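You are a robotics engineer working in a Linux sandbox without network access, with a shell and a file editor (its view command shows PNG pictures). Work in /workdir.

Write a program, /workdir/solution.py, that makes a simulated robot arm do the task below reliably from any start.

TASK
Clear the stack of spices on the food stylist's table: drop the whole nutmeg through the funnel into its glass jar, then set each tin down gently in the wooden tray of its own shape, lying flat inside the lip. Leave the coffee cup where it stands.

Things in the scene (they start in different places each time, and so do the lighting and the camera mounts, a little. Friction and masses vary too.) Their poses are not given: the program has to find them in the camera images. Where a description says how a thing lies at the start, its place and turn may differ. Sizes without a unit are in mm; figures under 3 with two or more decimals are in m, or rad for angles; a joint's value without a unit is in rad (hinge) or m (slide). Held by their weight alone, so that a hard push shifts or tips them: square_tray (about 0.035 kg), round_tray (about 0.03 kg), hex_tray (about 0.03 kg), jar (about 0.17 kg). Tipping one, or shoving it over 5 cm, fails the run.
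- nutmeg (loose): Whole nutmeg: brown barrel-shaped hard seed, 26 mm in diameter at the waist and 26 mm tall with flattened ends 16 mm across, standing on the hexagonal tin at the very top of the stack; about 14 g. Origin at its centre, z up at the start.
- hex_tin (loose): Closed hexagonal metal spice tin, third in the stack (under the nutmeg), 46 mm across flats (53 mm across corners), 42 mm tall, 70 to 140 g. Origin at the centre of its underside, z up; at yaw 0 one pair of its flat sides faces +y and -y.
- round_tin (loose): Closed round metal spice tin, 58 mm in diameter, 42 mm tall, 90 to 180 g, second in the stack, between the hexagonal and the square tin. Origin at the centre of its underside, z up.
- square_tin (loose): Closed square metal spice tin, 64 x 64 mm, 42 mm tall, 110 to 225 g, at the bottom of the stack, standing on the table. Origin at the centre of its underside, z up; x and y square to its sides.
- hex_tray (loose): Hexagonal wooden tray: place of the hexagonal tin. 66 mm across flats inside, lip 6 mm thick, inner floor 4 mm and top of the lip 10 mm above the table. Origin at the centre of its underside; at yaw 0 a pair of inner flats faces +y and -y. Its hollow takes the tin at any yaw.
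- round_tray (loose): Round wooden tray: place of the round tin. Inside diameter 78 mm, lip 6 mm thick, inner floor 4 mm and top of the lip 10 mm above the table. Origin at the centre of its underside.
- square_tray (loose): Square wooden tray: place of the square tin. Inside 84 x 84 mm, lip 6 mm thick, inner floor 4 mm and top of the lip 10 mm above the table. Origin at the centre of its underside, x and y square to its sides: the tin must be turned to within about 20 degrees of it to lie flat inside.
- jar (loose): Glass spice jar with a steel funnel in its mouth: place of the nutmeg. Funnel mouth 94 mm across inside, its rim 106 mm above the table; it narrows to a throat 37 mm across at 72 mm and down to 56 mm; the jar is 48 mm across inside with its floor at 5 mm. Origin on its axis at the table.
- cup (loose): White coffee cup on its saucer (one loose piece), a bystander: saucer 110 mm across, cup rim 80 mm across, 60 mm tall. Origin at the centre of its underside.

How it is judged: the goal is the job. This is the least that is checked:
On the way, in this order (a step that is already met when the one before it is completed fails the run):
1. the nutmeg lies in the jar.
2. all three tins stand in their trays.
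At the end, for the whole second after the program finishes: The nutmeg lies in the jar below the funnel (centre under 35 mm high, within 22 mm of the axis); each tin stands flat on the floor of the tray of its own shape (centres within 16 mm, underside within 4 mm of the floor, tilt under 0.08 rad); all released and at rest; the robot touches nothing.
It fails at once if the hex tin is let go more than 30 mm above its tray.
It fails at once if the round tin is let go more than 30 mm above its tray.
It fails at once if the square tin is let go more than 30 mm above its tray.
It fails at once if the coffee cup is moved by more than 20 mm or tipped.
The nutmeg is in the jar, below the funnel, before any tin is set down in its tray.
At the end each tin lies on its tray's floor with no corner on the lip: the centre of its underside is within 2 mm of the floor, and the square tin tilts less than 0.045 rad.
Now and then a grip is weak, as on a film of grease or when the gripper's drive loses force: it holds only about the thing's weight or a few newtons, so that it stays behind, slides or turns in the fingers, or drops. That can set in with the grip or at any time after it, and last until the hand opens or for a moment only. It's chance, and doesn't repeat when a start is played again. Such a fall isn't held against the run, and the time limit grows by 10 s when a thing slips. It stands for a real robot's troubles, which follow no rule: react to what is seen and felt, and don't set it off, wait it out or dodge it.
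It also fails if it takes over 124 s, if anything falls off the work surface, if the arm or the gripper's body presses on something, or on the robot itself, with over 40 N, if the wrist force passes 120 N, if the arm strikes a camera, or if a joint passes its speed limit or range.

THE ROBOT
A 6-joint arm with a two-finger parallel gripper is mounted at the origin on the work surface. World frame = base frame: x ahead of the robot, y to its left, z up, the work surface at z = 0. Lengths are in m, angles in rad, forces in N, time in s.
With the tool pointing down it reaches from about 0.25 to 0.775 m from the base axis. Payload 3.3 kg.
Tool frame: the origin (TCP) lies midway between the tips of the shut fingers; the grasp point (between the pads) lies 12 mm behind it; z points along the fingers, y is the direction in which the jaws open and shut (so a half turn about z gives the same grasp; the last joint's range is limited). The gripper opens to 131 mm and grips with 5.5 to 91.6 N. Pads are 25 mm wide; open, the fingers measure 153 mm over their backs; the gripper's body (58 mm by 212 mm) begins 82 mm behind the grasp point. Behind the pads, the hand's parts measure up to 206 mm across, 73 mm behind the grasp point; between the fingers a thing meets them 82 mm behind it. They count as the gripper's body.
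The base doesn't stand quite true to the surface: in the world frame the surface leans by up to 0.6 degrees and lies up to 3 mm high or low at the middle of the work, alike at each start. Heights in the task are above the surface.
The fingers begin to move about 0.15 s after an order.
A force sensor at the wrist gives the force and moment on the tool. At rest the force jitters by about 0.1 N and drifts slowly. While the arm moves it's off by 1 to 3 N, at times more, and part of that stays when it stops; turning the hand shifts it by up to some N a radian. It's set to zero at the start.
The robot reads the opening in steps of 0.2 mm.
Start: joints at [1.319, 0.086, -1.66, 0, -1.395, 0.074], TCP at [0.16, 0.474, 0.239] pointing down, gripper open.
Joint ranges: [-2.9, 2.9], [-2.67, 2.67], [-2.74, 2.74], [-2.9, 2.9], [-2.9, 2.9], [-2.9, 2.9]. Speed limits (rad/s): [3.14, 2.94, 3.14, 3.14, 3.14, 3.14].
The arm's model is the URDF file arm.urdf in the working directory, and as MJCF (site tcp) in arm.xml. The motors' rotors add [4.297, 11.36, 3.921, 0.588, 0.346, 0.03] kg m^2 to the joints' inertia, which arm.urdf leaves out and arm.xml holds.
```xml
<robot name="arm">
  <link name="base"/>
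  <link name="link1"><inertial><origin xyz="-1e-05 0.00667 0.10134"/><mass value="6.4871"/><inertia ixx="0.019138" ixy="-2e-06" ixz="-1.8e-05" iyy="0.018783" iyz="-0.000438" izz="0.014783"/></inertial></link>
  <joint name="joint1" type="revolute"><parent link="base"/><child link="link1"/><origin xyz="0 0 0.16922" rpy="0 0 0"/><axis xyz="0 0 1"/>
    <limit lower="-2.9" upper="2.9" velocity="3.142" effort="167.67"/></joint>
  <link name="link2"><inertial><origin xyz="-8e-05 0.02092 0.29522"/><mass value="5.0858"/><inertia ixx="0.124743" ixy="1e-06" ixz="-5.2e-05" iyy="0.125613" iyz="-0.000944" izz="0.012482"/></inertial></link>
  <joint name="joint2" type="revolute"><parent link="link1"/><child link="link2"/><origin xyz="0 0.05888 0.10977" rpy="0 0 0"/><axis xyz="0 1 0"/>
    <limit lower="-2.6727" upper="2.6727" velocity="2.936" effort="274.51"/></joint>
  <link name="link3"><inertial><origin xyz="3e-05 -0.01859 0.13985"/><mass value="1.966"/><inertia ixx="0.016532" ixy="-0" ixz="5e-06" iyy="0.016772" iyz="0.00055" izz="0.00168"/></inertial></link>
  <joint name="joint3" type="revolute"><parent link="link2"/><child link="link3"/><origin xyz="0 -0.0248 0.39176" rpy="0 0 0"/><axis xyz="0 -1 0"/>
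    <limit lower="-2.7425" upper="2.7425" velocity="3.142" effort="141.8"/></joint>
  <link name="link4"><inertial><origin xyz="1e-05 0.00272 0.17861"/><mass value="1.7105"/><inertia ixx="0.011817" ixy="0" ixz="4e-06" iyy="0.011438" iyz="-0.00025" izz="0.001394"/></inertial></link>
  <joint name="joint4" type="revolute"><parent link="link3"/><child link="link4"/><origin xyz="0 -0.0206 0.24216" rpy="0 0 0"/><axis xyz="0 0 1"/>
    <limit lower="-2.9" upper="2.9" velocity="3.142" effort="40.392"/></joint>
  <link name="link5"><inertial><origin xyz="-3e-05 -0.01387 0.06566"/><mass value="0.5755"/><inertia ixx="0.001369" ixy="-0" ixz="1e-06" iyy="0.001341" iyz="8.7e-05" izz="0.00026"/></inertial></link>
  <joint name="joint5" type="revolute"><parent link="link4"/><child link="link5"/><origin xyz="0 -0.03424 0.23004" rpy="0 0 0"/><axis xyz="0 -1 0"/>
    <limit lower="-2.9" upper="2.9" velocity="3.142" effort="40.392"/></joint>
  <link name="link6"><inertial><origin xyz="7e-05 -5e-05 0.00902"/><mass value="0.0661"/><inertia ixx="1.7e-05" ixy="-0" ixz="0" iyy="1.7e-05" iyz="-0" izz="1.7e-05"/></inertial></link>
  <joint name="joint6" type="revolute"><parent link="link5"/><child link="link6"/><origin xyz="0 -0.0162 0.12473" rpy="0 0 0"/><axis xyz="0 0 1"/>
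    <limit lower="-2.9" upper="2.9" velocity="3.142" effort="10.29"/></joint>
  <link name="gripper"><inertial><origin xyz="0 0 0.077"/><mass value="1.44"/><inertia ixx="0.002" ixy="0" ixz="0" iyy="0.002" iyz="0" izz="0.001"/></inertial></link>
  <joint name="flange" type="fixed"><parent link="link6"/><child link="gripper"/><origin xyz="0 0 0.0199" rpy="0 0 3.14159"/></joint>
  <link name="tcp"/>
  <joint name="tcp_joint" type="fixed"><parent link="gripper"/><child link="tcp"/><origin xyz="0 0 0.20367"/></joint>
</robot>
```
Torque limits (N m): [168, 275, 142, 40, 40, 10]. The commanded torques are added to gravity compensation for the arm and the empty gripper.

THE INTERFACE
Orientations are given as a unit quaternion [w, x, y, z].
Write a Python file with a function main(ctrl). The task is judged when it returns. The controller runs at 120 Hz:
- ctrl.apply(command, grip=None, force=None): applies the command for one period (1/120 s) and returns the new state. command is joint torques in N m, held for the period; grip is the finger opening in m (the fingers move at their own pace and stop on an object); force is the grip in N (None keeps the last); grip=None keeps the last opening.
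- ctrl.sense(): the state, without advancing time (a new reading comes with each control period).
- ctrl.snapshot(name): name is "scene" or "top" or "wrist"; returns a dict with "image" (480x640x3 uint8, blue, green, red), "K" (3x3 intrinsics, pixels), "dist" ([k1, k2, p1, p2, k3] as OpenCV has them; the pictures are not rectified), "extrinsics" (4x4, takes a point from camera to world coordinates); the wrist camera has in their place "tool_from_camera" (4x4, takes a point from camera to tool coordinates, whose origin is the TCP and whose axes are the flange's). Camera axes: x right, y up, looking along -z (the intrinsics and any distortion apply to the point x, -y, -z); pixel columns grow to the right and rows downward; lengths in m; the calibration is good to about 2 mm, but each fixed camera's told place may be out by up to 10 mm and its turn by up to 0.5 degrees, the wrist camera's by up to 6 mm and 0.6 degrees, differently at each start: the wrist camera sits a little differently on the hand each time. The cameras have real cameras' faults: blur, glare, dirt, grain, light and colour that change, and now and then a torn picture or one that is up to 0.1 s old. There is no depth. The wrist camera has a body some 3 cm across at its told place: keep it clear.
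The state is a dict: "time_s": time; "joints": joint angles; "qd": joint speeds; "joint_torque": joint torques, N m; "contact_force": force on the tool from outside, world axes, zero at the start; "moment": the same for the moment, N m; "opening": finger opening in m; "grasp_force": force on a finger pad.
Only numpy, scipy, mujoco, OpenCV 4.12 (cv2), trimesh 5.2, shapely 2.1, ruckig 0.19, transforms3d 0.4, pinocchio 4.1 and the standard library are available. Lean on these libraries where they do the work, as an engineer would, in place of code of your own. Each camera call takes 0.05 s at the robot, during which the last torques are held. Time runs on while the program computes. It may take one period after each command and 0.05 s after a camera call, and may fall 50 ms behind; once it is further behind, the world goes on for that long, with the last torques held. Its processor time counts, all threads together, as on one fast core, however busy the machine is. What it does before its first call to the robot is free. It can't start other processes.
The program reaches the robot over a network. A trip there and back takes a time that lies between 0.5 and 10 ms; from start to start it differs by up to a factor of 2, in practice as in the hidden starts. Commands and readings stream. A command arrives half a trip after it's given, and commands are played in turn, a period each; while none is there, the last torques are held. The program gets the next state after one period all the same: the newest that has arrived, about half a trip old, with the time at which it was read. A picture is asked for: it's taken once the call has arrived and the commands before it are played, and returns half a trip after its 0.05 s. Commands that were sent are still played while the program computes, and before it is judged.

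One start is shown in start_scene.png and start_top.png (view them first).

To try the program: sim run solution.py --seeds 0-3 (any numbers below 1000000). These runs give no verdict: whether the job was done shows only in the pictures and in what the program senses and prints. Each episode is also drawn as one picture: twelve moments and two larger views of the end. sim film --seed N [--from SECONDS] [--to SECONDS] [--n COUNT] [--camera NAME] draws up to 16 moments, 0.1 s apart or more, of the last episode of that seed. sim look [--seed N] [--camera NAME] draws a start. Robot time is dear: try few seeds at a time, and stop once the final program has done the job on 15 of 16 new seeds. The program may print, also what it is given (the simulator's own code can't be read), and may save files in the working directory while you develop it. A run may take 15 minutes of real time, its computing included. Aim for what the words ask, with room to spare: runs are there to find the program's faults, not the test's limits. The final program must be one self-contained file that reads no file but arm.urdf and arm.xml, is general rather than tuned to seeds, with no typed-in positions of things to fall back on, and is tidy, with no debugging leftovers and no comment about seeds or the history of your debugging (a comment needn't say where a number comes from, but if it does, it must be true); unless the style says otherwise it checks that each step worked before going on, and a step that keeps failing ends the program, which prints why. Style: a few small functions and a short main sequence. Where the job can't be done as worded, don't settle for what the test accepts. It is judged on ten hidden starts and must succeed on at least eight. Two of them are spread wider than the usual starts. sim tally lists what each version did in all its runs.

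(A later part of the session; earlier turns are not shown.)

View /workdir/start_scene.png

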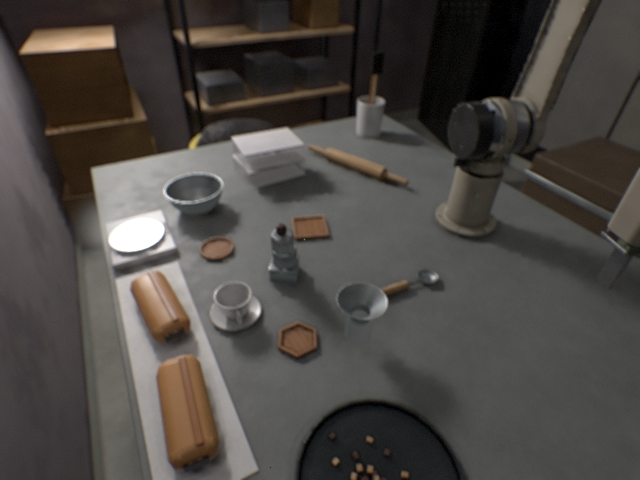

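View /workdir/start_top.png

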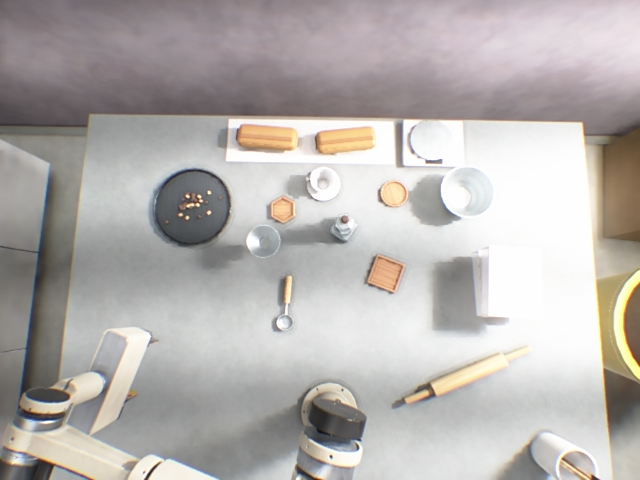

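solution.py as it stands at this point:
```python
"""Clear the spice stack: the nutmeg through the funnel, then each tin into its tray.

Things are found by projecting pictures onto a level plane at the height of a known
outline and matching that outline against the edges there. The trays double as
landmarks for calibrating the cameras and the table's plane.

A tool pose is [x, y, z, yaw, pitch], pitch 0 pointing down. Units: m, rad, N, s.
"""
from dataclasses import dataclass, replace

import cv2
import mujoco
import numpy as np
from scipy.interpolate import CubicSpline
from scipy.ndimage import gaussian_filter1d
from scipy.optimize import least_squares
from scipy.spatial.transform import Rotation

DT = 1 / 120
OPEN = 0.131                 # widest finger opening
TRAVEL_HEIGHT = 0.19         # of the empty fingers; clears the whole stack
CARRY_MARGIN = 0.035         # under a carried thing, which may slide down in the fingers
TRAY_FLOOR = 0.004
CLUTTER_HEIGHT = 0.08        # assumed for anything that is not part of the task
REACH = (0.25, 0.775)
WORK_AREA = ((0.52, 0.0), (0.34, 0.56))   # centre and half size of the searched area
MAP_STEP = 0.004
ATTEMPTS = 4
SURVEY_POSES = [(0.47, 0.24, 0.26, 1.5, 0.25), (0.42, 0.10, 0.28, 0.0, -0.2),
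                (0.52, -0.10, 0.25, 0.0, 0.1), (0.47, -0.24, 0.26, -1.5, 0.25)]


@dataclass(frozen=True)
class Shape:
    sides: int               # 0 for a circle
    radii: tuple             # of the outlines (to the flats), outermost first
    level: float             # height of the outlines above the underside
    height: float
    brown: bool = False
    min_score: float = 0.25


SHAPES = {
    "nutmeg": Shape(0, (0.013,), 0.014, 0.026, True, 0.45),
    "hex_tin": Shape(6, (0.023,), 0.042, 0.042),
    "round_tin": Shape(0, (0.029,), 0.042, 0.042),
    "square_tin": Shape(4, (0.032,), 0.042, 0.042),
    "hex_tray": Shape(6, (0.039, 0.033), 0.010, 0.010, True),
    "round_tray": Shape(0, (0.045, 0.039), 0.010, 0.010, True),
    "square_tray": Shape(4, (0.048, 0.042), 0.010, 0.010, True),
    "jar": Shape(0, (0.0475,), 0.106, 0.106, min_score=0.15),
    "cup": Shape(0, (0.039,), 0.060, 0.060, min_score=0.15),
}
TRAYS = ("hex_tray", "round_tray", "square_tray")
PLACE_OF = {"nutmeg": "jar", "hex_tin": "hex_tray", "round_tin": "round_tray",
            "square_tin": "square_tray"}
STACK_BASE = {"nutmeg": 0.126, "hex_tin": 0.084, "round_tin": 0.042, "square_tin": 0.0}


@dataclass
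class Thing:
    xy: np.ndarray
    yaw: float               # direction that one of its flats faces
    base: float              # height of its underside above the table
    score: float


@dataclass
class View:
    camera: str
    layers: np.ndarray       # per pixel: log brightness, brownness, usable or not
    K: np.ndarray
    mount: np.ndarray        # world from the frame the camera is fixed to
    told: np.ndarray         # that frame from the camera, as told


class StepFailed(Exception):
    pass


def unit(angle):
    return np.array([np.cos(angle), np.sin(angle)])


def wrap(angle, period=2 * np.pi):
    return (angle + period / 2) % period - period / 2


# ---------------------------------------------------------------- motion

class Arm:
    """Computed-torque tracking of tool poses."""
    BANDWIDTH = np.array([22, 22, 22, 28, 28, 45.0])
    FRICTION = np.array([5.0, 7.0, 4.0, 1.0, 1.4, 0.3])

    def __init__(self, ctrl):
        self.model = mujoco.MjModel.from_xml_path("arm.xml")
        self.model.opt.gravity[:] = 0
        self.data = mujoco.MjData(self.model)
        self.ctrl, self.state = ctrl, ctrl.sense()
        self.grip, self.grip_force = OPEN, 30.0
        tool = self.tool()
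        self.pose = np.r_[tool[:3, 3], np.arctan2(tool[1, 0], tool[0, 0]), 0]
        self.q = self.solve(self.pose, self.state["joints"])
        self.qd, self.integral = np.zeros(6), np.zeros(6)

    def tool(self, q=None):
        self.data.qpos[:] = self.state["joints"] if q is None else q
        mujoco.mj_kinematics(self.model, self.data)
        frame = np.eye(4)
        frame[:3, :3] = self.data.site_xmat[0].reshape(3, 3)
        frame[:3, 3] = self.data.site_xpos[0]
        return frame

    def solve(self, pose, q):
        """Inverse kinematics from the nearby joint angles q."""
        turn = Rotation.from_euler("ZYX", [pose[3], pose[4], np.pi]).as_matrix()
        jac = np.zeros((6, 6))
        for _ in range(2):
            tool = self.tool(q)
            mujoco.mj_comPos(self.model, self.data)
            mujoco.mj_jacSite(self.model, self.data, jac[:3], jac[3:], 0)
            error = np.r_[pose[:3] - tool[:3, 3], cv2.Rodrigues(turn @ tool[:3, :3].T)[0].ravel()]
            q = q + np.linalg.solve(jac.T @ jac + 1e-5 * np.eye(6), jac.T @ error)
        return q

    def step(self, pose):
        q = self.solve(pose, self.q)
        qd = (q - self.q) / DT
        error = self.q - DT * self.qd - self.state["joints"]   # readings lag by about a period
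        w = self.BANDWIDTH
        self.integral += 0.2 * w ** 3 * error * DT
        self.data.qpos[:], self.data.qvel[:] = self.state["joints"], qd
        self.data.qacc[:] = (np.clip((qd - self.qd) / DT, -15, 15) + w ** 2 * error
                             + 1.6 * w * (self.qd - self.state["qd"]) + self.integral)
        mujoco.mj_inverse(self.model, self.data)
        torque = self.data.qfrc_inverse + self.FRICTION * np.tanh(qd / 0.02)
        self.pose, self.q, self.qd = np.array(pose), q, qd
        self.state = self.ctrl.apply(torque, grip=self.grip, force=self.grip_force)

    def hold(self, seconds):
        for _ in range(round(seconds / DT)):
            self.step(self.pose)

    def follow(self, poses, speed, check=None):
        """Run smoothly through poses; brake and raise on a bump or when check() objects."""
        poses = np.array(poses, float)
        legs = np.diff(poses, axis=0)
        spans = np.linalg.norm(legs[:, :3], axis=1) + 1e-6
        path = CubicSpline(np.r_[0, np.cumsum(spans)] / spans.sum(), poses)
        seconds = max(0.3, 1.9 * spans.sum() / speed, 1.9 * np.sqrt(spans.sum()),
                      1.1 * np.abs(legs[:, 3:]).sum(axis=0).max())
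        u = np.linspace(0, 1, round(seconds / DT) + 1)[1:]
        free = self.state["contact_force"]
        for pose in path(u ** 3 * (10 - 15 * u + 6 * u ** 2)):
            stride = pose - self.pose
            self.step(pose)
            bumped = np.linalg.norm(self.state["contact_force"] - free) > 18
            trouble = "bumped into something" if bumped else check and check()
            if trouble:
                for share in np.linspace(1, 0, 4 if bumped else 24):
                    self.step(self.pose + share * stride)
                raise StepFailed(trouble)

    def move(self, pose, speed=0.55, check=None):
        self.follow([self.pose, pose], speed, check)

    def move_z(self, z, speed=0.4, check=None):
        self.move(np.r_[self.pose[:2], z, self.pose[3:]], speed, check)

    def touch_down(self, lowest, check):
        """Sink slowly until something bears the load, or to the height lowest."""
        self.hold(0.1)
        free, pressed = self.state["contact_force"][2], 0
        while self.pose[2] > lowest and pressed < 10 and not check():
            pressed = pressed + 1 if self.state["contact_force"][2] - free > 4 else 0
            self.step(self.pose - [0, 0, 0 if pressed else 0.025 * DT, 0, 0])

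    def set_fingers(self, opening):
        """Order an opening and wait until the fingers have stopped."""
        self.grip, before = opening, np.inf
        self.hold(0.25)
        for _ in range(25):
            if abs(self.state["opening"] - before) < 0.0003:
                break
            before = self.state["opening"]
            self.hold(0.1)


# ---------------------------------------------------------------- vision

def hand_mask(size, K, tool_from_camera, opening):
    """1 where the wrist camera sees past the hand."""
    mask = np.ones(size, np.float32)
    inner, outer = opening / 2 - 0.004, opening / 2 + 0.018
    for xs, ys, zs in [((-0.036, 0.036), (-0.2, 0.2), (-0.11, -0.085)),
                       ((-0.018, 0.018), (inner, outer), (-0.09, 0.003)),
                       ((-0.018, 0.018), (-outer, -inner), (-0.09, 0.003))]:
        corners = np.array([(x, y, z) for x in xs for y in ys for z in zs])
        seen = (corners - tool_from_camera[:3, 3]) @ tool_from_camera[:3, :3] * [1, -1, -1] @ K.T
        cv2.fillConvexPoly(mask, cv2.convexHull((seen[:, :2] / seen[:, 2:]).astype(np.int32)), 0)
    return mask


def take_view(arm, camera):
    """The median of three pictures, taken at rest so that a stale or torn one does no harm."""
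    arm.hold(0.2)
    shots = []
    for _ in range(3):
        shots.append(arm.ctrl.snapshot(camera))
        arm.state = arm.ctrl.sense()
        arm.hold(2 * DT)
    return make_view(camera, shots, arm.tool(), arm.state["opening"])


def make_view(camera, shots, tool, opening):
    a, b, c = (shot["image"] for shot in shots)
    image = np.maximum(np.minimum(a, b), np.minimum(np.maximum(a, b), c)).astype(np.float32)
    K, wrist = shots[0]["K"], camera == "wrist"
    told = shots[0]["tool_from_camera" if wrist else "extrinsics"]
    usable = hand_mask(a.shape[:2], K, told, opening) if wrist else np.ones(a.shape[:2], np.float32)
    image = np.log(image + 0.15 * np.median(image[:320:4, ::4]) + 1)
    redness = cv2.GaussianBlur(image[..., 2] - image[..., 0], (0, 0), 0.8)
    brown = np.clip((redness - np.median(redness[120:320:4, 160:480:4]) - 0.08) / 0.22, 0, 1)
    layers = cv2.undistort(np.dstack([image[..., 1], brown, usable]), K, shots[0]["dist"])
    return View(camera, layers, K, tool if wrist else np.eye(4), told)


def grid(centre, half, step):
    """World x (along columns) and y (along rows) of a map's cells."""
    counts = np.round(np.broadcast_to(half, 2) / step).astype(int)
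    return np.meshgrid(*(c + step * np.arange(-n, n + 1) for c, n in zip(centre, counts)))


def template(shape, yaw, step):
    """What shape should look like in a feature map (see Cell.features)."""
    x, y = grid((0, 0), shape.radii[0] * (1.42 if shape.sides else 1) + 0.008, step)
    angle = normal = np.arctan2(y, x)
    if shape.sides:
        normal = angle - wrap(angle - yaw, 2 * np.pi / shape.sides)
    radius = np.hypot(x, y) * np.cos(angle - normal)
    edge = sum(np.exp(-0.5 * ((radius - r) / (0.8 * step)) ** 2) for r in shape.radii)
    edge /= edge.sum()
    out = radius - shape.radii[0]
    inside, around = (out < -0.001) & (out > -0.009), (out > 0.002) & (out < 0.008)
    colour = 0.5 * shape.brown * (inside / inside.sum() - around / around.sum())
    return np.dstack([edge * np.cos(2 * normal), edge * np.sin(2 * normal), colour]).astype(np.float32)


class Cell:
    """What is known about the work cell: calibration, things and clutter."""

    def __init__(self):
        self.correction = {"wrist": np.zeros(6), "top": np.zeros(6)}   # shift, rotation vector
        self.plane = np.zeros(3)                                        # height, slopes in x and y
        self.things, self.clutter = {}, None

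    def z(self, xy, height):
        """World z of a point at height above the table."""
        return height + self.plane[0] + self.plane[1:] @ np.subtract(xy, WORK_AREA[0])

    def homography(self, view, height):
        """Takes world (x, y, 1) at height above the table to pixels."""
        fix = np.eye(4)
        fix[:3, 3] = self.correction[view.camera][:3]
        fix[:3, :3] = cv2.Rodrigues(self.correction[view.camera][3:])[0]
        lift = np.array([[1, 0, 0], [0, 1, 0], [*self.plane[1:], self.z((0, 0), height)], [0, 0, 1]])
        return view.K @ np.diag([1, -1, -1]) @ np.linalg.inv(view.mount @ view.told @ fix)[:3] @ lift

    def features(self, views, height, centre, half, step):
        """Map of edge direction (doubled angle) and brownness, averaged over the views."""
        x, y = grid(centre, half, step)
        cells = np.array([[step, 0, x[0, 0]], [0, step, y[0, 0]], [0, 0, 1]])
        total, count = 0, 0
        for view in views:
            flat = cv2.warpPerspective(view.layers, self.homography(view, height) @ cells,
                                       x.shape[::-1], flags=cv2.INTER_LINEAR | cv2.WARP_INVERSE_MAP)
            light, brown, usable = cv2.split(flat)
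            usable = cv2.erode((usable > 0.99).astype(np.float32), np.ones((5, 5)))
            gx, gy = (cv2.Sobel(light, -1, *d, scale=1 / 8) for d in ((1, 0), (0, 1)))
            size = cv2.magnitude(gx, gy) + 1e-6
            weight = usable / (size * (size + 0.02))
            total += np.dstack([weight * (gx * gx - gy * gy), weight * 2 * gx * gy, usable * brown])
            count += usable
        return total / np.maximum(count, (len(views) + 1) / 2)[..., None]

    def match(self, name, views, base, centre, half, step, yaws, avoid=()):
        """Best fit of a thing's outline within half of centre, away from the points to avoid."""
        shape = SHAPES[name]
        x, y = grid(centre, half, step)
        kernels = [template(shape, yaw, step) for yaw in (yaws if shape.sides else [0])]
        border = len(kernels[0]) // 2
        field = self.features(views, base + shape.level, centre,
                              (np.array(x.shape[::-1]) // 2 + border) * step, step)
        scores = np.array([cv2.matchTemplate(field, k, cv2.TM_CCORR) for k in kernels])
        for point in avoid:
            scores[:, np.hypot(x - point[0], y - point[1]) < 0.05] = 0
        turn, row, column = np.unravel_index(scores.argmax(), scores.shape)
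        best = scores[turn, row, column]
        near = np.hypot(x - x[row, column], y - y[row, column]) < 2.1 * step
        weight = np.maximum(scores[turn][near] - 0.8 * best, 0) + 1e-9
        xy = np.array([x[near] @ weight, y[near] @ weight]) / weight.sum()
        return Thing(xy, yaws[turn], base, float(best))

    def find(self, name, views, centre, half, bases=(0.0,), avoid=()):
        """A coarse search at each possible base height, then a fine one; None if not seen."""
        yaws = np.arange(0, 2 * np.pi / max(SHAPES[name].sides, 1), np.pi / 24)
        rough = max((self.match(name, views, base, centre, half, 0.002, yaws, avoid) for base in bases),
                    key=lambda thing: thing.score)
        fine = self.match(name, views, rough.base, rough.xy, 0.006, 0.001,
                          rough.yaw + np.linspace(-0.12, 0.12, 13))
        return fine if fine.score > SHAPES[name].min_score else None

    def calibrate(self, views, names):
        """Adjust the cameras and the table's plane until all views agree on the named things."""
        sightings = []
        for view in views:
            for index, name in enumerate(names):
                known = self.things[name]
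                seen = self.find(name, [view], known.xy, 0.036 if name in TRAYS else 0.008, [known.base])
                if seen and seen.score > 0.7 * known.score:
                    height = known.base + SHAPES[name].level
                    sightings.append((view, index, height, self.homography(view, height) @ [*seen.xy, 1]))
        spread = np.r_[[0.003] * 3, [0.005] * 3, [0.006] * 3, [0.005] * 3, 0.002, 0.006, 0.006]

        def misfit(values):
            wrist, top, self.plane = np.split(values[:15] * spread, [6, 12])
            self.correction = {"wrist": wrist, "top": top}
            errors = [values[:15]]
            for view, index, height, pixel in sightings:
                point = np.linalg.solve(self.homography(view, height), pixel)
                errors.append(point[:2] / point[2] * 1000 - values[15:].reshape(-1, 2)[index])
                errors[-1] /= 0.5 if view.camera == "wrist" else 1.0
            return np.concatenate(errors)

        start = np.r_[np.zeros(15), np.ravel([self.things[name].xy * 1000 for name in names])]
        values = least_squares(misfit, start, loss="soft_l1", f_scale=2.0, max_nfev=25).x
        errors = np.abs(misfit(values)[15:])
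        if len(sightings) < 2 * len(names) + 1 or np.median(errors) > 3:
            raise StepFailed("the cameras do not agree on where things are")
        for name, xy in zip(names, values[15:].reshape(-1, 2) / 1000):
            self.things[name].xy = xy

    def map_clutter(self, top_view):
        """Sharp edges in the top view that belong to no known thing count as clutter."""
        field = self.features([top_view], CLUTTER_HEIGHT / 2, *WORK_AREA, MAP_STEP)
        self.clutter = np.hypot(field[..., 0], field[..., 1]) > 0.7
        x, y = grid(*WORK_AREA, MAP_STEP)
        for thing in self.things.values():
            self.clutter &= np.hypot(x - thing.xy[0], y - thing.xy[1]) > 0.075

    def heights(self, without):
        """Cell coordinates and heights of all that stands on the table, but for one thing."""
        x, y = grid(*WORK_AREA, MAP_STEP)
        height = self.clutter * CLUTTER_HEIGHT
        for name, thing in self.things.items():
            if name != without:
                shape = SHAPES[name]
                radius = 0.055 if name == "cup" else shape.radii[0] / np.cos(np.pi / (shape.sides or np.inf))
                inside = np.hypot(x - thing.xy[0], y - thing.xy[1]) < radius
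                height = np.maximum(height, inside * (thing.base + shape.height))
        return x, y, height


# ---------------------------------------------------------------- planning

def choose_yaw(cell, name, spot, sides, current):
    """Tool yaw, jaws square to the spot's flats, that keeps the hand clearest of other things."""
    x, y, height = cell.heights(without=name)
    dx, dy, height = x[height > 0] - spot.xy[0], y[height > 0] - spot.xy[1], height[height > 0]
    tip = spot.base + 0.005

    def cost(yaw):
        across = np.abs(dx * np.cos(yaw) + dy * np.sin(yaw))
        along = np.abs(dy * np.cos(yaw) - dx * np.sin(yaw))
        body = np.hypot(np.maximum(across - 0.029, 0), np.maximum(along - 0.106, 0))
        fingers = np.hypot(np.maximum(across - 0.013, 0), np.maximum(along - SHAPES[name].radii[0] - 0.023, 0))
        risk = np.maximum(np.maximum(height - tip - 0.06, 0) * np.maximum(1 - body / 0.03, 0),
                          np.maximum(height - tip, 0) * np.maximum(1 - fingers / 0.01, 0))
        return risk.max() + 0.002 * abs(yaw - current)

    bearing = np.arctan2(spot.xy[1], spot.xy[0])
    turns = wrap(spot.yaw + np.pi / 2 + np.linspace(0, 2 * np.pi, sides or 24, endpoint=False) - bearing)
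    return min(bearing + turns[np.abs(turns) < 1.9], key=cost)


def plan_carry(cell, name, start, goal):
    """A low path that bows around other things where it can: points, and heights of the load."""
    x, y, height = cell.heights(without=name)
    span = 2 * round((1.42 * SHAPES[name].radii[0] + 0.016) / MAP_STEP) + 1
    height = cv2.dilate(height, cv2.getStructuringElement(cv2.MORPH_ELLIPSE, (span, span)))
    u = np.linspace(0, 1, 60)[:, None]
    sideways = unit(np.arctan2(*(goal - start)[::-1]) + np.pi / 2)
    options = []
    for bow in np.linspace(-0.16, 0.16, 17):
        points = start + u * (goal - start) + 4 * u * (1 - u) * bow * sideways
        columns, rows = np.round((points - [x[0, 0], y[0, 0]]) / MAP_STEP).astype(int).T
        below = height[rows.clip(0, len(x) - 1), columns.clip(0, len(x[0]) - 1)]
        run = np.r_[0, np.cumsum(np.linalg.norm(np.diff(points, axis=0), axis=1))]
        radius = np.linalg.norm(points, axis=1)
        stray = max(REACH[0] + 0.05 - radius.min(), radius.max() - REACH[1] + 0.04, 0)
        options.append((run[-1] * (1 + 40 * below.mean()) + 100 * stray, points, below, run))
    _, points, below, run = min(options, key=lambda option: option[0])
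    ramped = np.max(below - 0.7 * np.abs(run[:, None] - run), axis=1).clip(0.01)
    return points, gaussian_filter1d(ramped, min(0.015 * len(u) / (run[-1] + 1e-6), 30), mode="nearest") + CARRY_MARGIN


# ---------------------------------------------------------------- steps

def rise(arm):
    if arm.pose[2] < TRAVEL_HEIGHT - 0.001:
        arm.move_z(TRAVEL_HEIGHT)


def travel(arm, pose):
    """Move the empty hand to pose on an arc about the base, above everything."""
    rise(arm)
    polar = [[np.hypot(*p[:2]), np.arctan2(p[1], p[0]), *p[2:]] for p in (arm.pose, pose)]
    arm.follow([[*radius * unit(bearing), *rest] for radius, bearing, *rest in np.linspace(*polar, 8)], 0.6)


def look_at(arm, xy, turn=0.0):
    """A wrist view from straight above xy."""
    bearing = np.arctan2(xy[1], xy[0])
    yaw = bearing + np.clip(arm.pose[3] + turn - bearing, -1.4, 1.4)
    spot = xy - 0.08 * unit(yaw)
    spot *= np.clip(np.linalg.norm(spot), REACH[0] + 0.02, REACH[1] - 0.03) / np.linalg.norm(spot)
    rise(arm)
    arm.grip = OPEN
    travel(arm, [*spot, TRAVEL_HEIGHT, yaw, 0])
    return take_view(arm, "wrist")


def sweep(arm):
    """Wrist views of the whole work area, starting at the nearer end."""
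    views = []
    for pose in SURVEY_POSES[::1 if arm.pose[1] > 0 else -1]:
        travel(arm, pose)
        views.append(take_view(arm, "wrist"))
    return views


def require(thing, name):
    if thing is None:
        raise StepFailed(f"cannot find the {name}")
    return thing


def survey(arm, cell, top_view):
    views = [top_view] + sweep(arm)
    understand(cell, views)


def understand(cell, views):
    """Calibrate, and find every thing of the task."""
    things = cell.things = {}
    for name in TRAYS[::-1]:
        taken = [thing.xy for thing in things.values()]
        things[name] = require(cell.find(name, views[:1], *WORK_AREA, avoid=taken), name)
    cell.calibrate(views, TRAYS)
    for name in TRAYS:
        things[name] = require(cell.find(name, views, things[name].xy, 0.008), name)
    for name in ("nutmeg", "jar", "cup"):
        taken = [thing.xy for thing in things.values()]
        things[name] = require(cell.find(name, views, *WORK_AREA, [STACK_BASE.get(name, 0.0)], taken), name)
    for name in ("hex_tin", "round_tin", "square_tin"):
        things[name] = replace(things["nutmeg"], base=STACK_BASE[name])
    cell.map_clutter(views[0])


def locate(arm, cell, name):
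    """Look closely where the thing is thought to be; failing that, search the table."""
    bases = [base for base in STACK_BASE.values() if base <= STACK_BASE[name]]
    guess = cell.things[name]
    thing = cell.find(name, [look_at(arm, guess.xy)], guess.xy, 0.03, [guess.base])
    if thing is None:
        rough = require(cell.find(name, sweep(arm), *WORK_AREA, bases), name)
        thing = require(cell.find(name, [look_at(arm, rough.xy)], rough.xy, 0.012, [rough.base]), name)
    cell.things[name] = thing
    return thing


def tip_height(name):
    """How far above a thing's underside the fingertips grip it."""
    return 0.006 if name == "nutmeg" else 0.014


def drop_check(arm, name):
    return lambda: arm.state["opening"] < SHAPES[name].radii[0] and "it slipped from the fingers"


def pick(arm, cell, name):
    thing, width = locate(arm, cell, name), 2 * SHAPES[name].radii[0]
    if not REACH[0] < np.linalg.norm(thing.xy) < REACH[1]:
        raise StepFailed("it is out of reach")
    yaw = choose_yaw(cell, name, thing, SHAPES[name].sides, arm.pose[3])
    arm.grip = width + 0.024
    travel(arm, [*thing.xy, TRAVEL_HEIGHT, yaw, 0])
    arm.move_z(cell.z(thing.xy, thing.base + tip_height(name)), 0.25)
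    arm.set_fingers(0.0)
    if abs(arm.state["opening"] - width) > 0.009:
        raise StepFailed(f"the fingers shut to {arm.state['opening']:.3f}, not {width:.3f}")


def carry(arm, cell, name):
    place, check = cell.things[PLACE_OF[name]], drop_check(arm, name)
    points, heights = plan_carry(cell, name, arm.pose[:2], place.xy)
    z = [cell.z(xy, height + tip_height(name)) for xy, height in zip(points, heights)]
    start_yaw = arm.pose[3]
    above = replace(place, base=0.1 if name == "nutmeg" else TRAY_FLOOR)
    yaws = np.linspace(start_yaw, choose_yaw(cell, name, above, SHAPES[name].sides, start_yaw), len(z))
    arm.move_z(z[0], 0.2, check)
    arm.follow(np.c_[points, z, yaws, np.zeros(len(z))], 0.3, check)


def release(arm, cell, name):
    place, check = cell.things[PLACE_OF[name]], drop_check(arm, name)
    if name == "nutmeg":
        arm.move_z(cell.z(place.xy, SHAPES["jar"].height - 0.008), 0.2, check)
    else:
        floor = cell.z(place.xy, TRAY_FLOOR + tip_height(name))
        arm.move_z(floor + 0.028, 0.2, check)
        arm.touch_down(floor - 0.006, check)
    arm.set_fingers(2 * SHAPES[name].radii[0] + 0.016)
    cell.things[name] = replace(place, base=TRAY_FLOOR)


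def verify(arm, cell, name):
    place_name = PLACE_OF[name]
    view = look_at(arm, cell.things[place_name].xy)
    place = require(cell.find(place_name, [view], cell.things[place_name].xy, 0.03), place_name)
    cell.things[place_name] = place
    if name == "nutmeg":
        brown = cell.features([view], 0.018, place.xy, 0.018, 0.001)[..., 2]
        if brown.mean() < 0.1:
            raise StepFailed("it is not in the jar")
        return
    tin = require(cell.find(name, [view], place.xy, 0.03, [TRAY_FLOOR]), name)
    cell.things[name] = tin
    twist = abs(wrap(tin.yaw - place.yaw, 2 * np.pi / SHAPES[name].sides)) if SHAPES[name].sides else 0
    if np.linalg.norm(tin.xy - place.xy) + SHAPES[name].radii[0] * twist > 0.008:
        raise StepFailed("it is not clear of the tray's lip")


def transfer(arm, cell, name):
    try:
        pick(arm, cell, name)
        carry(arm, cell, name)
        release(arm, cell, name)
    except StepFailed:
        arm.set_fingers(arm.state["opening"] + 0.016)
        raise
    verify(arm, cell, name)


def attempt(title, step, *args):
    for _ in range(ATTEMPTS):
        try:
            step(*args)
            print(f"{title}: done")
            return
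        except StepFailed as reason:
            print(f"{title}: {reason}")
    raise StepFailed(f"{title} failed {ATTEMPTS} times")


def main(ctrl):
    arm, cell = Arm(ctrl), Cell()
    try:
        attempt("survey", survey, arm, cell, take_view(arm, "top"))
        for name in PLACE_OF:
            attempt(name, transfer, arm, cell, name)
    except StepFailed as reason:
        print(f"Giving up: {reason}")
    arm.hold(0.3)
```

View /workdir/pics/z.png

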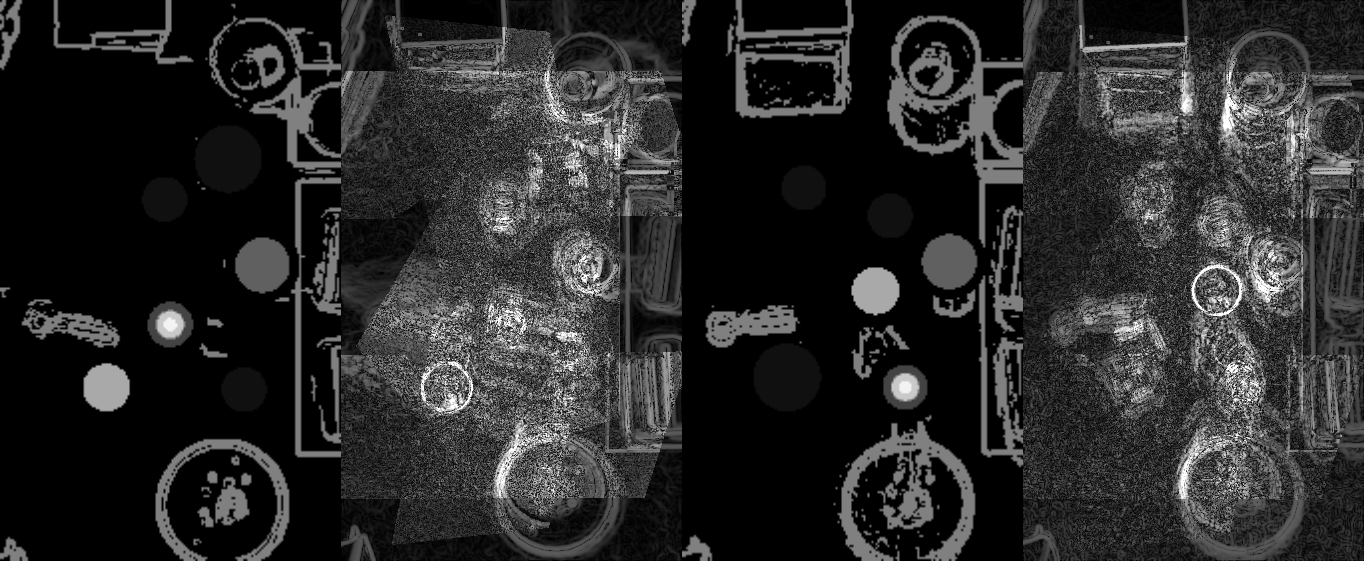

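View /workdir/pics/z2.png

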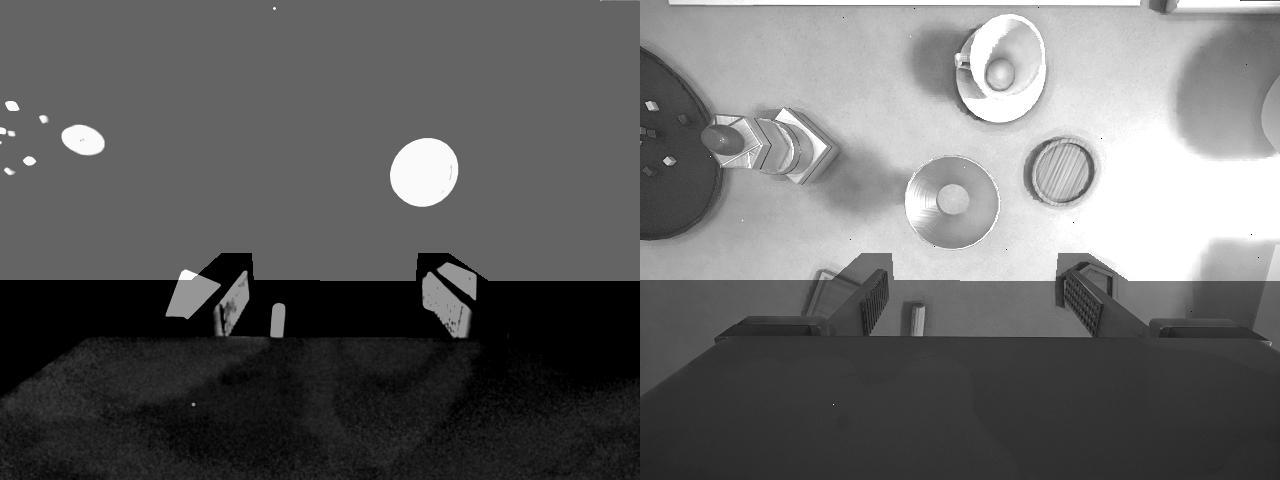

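```bash
cd /workdir; sed -i 's/((-0.036, 0.036), (-0.2, 0.2), (-0.11, -0.085))/((-0.027, 0.027), (-0.2, 0.2), (-0.11, -0.094))/' solution.py
cat > dev/hook.py <<'E'

# ---- dev hooks
import pickle as _pk
np.set_printoptions(precision=4,suppress=True,linewidth=170)
_V,_L,_A,_F=[],[],[],[]
_mv=make_view
def make_view(c,shots,tool,op):
    v=_mv(c,shots,tool,op); _V.append((c,shots,tool,op,_A[0].state['time_s'])); return v
_st=Arm.step
def _step(self,pose):
    if not _A: _A.append(self)
    _st(self,pose); s=self.state
    _L.append(np.r_[s['time_s'],pose,s['joints'],s['contact_force'],s['opening'],s['grasp_force'],self.grip,s['moment']])
Arm.step=_step
_find=Cell.find
def _f(self,name,views,centre,half,*a,**k):
    r=_find(self,name,views,centre,half,*a,**k)
    if self.clutter is not None or len(views)>1:
        print(f"  {_A[0].state['time_s']:.1f} {name} n{len(views)}", None if r is None else f"{r.xy} yaw {r.yaw:.2f} b {r.base} s {r.score:.2f} d {(r.xy-centre)*1000 if np.max(half)<0.1 else ''}")
        _F.append((len(_V)-1,name,r))
    _C[:]=[self]
    return r
_C=[]
Cell.find=_f
_td=Arm.touch_down
def _t(self,lowest,check):
    r=_td(self,lowest,check); print(f"  touch {1000*(self.tool()[2,3]-lowest-0.006):.1f} mm, open {self.state['opening']:.4f} F {self.state['contact_force']}"); return r
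Arm.touch_down=_t
_main=main
def main(ctrl):
    try: _main(ctrl)
    finally:
        k=int(abs(_V[0][1][0]['extrinsics'][0,3])*1e6); c=_C[0]; print('id',k,c.correction['wrist'],c.plane)
        _pk.dump((_V,np.array(_L),c.correction,c.plane,[(i,n,r and vars(r)) for i,n,r in _F]),open(f'data/r_{k}.pkl','wb'))
E
cat > dev/run.sh <<'E'
cd /workdir; cat solution.py dev/hook.py $2 > dev/dev.py; sim run dev/dev.py --seeds $1
E
time bash dev/run.sh 1-3
```

```text
seed 1: ran (49.83 s, 1.75 s of it while the program computed)
  peaks (forces smoothed over 0.04 s; joint_speed as a share of its limit): {'wrist_N': 12.74, 'joint_speed': 0.61}
  printed:
      7.6 hex_tray n5 [0.6703 0.218 ] yaw 0.46 b 0.0 s 0.98 d [ 0.0419 -0.035 ]
      7.6 round_tray n5 [ 0.5089 -0.1638] yaw -0.12 b 0.0 s 1.02 d [ 0.0475 -0.2303]
      7.6 square_tray n5 [ 0.6361 -0.2461] yaw 1.48 b 0.0 s 1.02 d [ 0.1426 -0.0991]
      7.6 nutmeg n5 [0.5206 0.0886] yaw -0.12 b 0.126 s 0.88 d 
      7.6 jar n5 [0.3925 0.215 ] yaw -0.12 b 0.0 s 0.41 d 
      7.6 cup n5 [ 0.7059 -0.0325] yaw -0.12 b 0.0 s 0.64 d 
    survey: done
      11.0 nutmeg n1 [0.5209 0.0883] yaw -0.12 b 0.126 s 1.19 d [ 0.2773 -0.2527]
      16.7 jar n1 [0.3928 0.2125] yaw -0.12 b 0.0 s 0.63 d [ 0.3184 -2.5704]
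    nutmeg: done
      17.9 hex_tin n1 [0.5196 0.0859] yaw 0.21 b 0.084 s 0.64 d [-0.9725 -2.6566]
      touch -0.8 mm, open 0.0459 F [-3.0287 -0.3168 12.2302]
      26.3 hex_tray n1 [0.6675 0.2183] yaw 0.46 b 0.0 s 1.06 d [-2.8016  0.2826]
      26.3 hex_tin n1 [0.6712 0.2179] yaw 0.45 b 0.004 s 0.84 d [ 3.7207 -0.3931]
    hex_tin: done
      27.6 round_tin n1 [0.518  0.0868] yaw -0.12 b 0.042 s 0.50 d [-2.6273 -1.8027]
      touch 0.2 mm, open 0.0576 F [-0.5797  0.3884  6.6925]
      36.3 round_tray n1 [ 0.5093 -0.1641] yaw -0.12 b 0.0 s 1.05 d [ 0.4887 -0.326 ]
      36.3 round_tin n1 [ 0.5098 -0.1645] yaw -0.12 b 0.004 s 0.86 d [ 0.4199 -0.3696]
    round_tin: done
      37.6 square_tin n1 [0.5151 0.0857] yaw 0.19 b 0.0 s 0.77 d [-5.5082 -2.8249]
      touch -0.4 mm, open 0.0640 F [-0.7739  0.5172  4.0041]
      48.1 square_tray n1 [ 0.636  -0.2421] yaw 1.48 b 0.0 s 1.03 d [-0.0661  4.0127]
      48.1 square_tin n1 [ 0.6365 -0.2459] yaw 1.48 b 0.004 s 0.85 d [ 0.5157 -3.8347]
    square_tin: done
    id 343292 [-0.0004  0.0035  0.0016  0.0032 -0.0123 -0.0142] [-0.002  -0.0002  0.0002]
seed 2: ran (54.27 s, 1.94 s of it while the program computed)
  peaks (forces smoothed over 0.04 s; joint_speed as a share of its limit): {'wrist_N': 31.58, 'joint_speed': 0.68}
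  printed:
      7.7 hex_tray n5 [ 0.423  -0.1865] yaw 0.65 b 0.0 s 1.00 d [0.0524 0.1761]
      7.7 round_tray n5 [ 0.5961 -0.1308] yaw -0.12 b 0.0 s 1.03 d [-0.0719  0.1141]
      7.7 square_tray n5 [0.3893 0.1938] yaw 1.14 b 0.0 s 0.87 d [-0.0577  0.1259]
      7.7 nutmeg n5 [0.6259 0.2141] yaw -0.12 b 0.126 s 0.59 d 
      7.7 jar n5 [0.5669 0.0193] yaw -0.12 b 0.0 s 0.54 d 
      7.7 cup n5 [ 0.7165 -0.038 ] yaw -0.12 b 0.0 s 0.57 d 
    survey: done
      11.6 nutmeg n1 [0.6255 0.2139] yaw -0.12 b 0.126 s 0.90 d [-0.4025 -0.2294]
      17.6 jar n1 [0.5661 0.0203] yaw -0.12 b 0.0 s 0.71 d [-0.8267  1.0119]
    nutmeg: done
      18.9 hex_tin n1 [0.625  0.2171] yaw -0.06 b 0.084 s 0.66 d [-0.9163  2.983 ]
      touch -2.6 mm, open 0.0459 F [-0.8054  0.3561 13.2246]
      28.9 hex_tray n1 [ 0.422  -0.1857] yaw 0.65 b 0.0 s 1.07 d [-0.9545  0.7583]
      28.9 hex_tin n1 [ 0.4237 -0.1878] yaw 0.65 b 0.004 s 0.78 d [ 1.6832 -2.0465]
    hex_tin: done
      30.8 round_tin n1 [0.6246 0.2165] yaw -0.12 b 0.042 s 0.56 d [-1.2968  2.3855]
      touch -2.5 mm, open 0.0576 F [ 0.0888 -0.2332  8.0405]
      41.0 round_tray n1 [ 0.5952 -0.1287] yaw -0.12 b 0.0 s 0.97 d [-0.9115  2.0723]
      41.0 round_tin n1 [ 0.5965 -0.1306] yaw -0.12 b 0.004 s 0.74 d [ 1.2879 -1.838 ]
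    round_tin: done
      42.6 square_tin n1 [0.6264 0.2169] yaw 0.81 b 0.0 s 0.78 d [0.4443 2.7765]
      touch 0.6 mm, open 0.0638 F [0.4866 0.7028 5.7101]
      52.5 square_tray n1 [0.3896 0.1949] yaw 1.14 b 0.0 s 1.08 d [0.2543 1.0675]
      52.5 square_tin n1 [0.3907 0.1936] yaw 1.14 b 0.004 s 0.86 d [ 1.1017 -1.2431]
    square_tin: done
    id 358300 [0.0002 0.0036 0.0036 0.0019 0.0024 0.0076] [ 0.0008 -0.0056 -0.0074]
seed 3: ran (55.95 s, 1.97 s of it while the program computed)
  peaks (forces smoothed over 0.04 s; joint_speed as a share of its limit): {'wrist_N': 18.1, 'joint_speed': 0.54}
  printed:
      7.6 hex_tray n5 [ 0.3706 -0.3311] yaw 1.00 b 0.0 s 0.59 d [-0.1978 -0.0533]
      7.6 round_tray n5 [0.3983 0.3633] yaw -0.12 b 0.0 s 0.83 d [ 0.0324 -0.0755]
      7.6 square_tray n5 [0.513  0.0057] yaw 1.24 b 0.0 s 0.96 d [-1.9942  0.1577]
      7.6 nutmeg n5 [ 0.6465 -0.2701] yaw -0.12 b 0.126 s 0.88 d 
      7.6 jar n5 [0.6417 0.144 ] yaw -0.12 b 0.0 s 0.64 d 
      7.6 cup n5 [ 0.6557 -0.0208] yaw -0.12 b 0.0 s 0.65 d 
    survey: done
      10.5 nutmeg n1 [ 0.6432 -0.2725] yaw -0.12 b 0.126 s 1.12 d [-3.3938 -2.3917]
      18.6 jar n1 [0.6397 0.1403] yaw -0.12 b 0.0 s 0.74 d [-1.9525 -3.7083]
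    nutmeg: done
      20.4 hex_tin n1 [ 0.6507 -0.2757] yaw 0.32 b 0.084 s 0.71 d [ 4.1659 -5.6607]
      touch 2.2 mm, open 0.0459 F [-0.1422 -0.0974  5.1366]
      29.1 hex_tray n1 [ 0.3701 -0.3358] yaw 0.73 b 0.0 s 0.55 d [-0.5186 -4.7425]
      29.1 hex_tin n1 [ 0.3708 -0.3331] yaw -0.02 b 0.004 s 0.86 d [0.656  2.7524]
    hex_tin: it is not clear of the tray's lip
      29.9 hex_tin n1 [ 0.3708 -0.3331] yaw -0.02 b 0.004 s 0.86 d [ 0.0179 -0.0306]
      touch -0.2 mm, open 0.0459 F [-0.9593  0.1898  6.1012]
      37.5 hex_tray n1 [ 0.3694 -0.3324] yaw 0.38 b 0.0 s 0.55 d [-0.7414  3.4286]
      37.5 hex_tin n1 [ 0.3711 -0.3331] yaw 0.69 b 0.004 s 0.84 d [ 1.7753 -0.634 ]
    hex_tin: it is not clear of the tray's lip
      38.3 hex_tin n1 [ 0.3712 -0.3331] yaw 0.69 b 0.004 s 0.85 d [ 0.0578 -0.0504]
      touch 0.1 mm, open 0.0459 F [-0.718   1.7351 11.9035]
      45.9 hex_tray n1 [ 0.3665 -0.3353] yaw 0.23 b 0.0 s 0.51 d [-2.879  -2.8408]
      45.9 hex_tin n1 [ 0.3698 -0.3323] yaw 0.39 b 0.004 s 0.82 d [3.367  2.9361]
    hex_tin: it is not clear of the tray's lip
      46.7 hex_tin n1 [ 0.3697 -0.3324] yaw 0.39 b 0.004 s 0.84 d [-0.127  -0.1194]
      touch 0.1 mm, open 0.0459 F [-1.0002  0.6506  7.1881]
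      54.3 hex_tray n1 [ 0.369  -0.3321] yaw 0.45 b 0.0 s 0.54 d [2.5546 3.2058]
      54.3 hex_tin n1 [ 0.367  -0.3357] yaw 0.22 b 0.004 s 0.81 d [-2.0413 -3.6136]
    hex_tin: it is not clear of the tray's lip
    Giving up: hex_tin failed 4 times
    id 370864 [ 0.0012  0.0074 -0.0027 -0.0115 -0.0002 -0.003 ] [-0.0025 -0.0192  0.0049]
seed 1 drawn, picture: /workdir/pics/film_6_1.png
seed 2 drawn, picture: /workdir/pics/film_6_2.png
seed 3 drawn, picture: /workdir/pics/film_6_3.png
3 run

real	1m34.045s
user	0m0.035s
sys	0m0.003s
```

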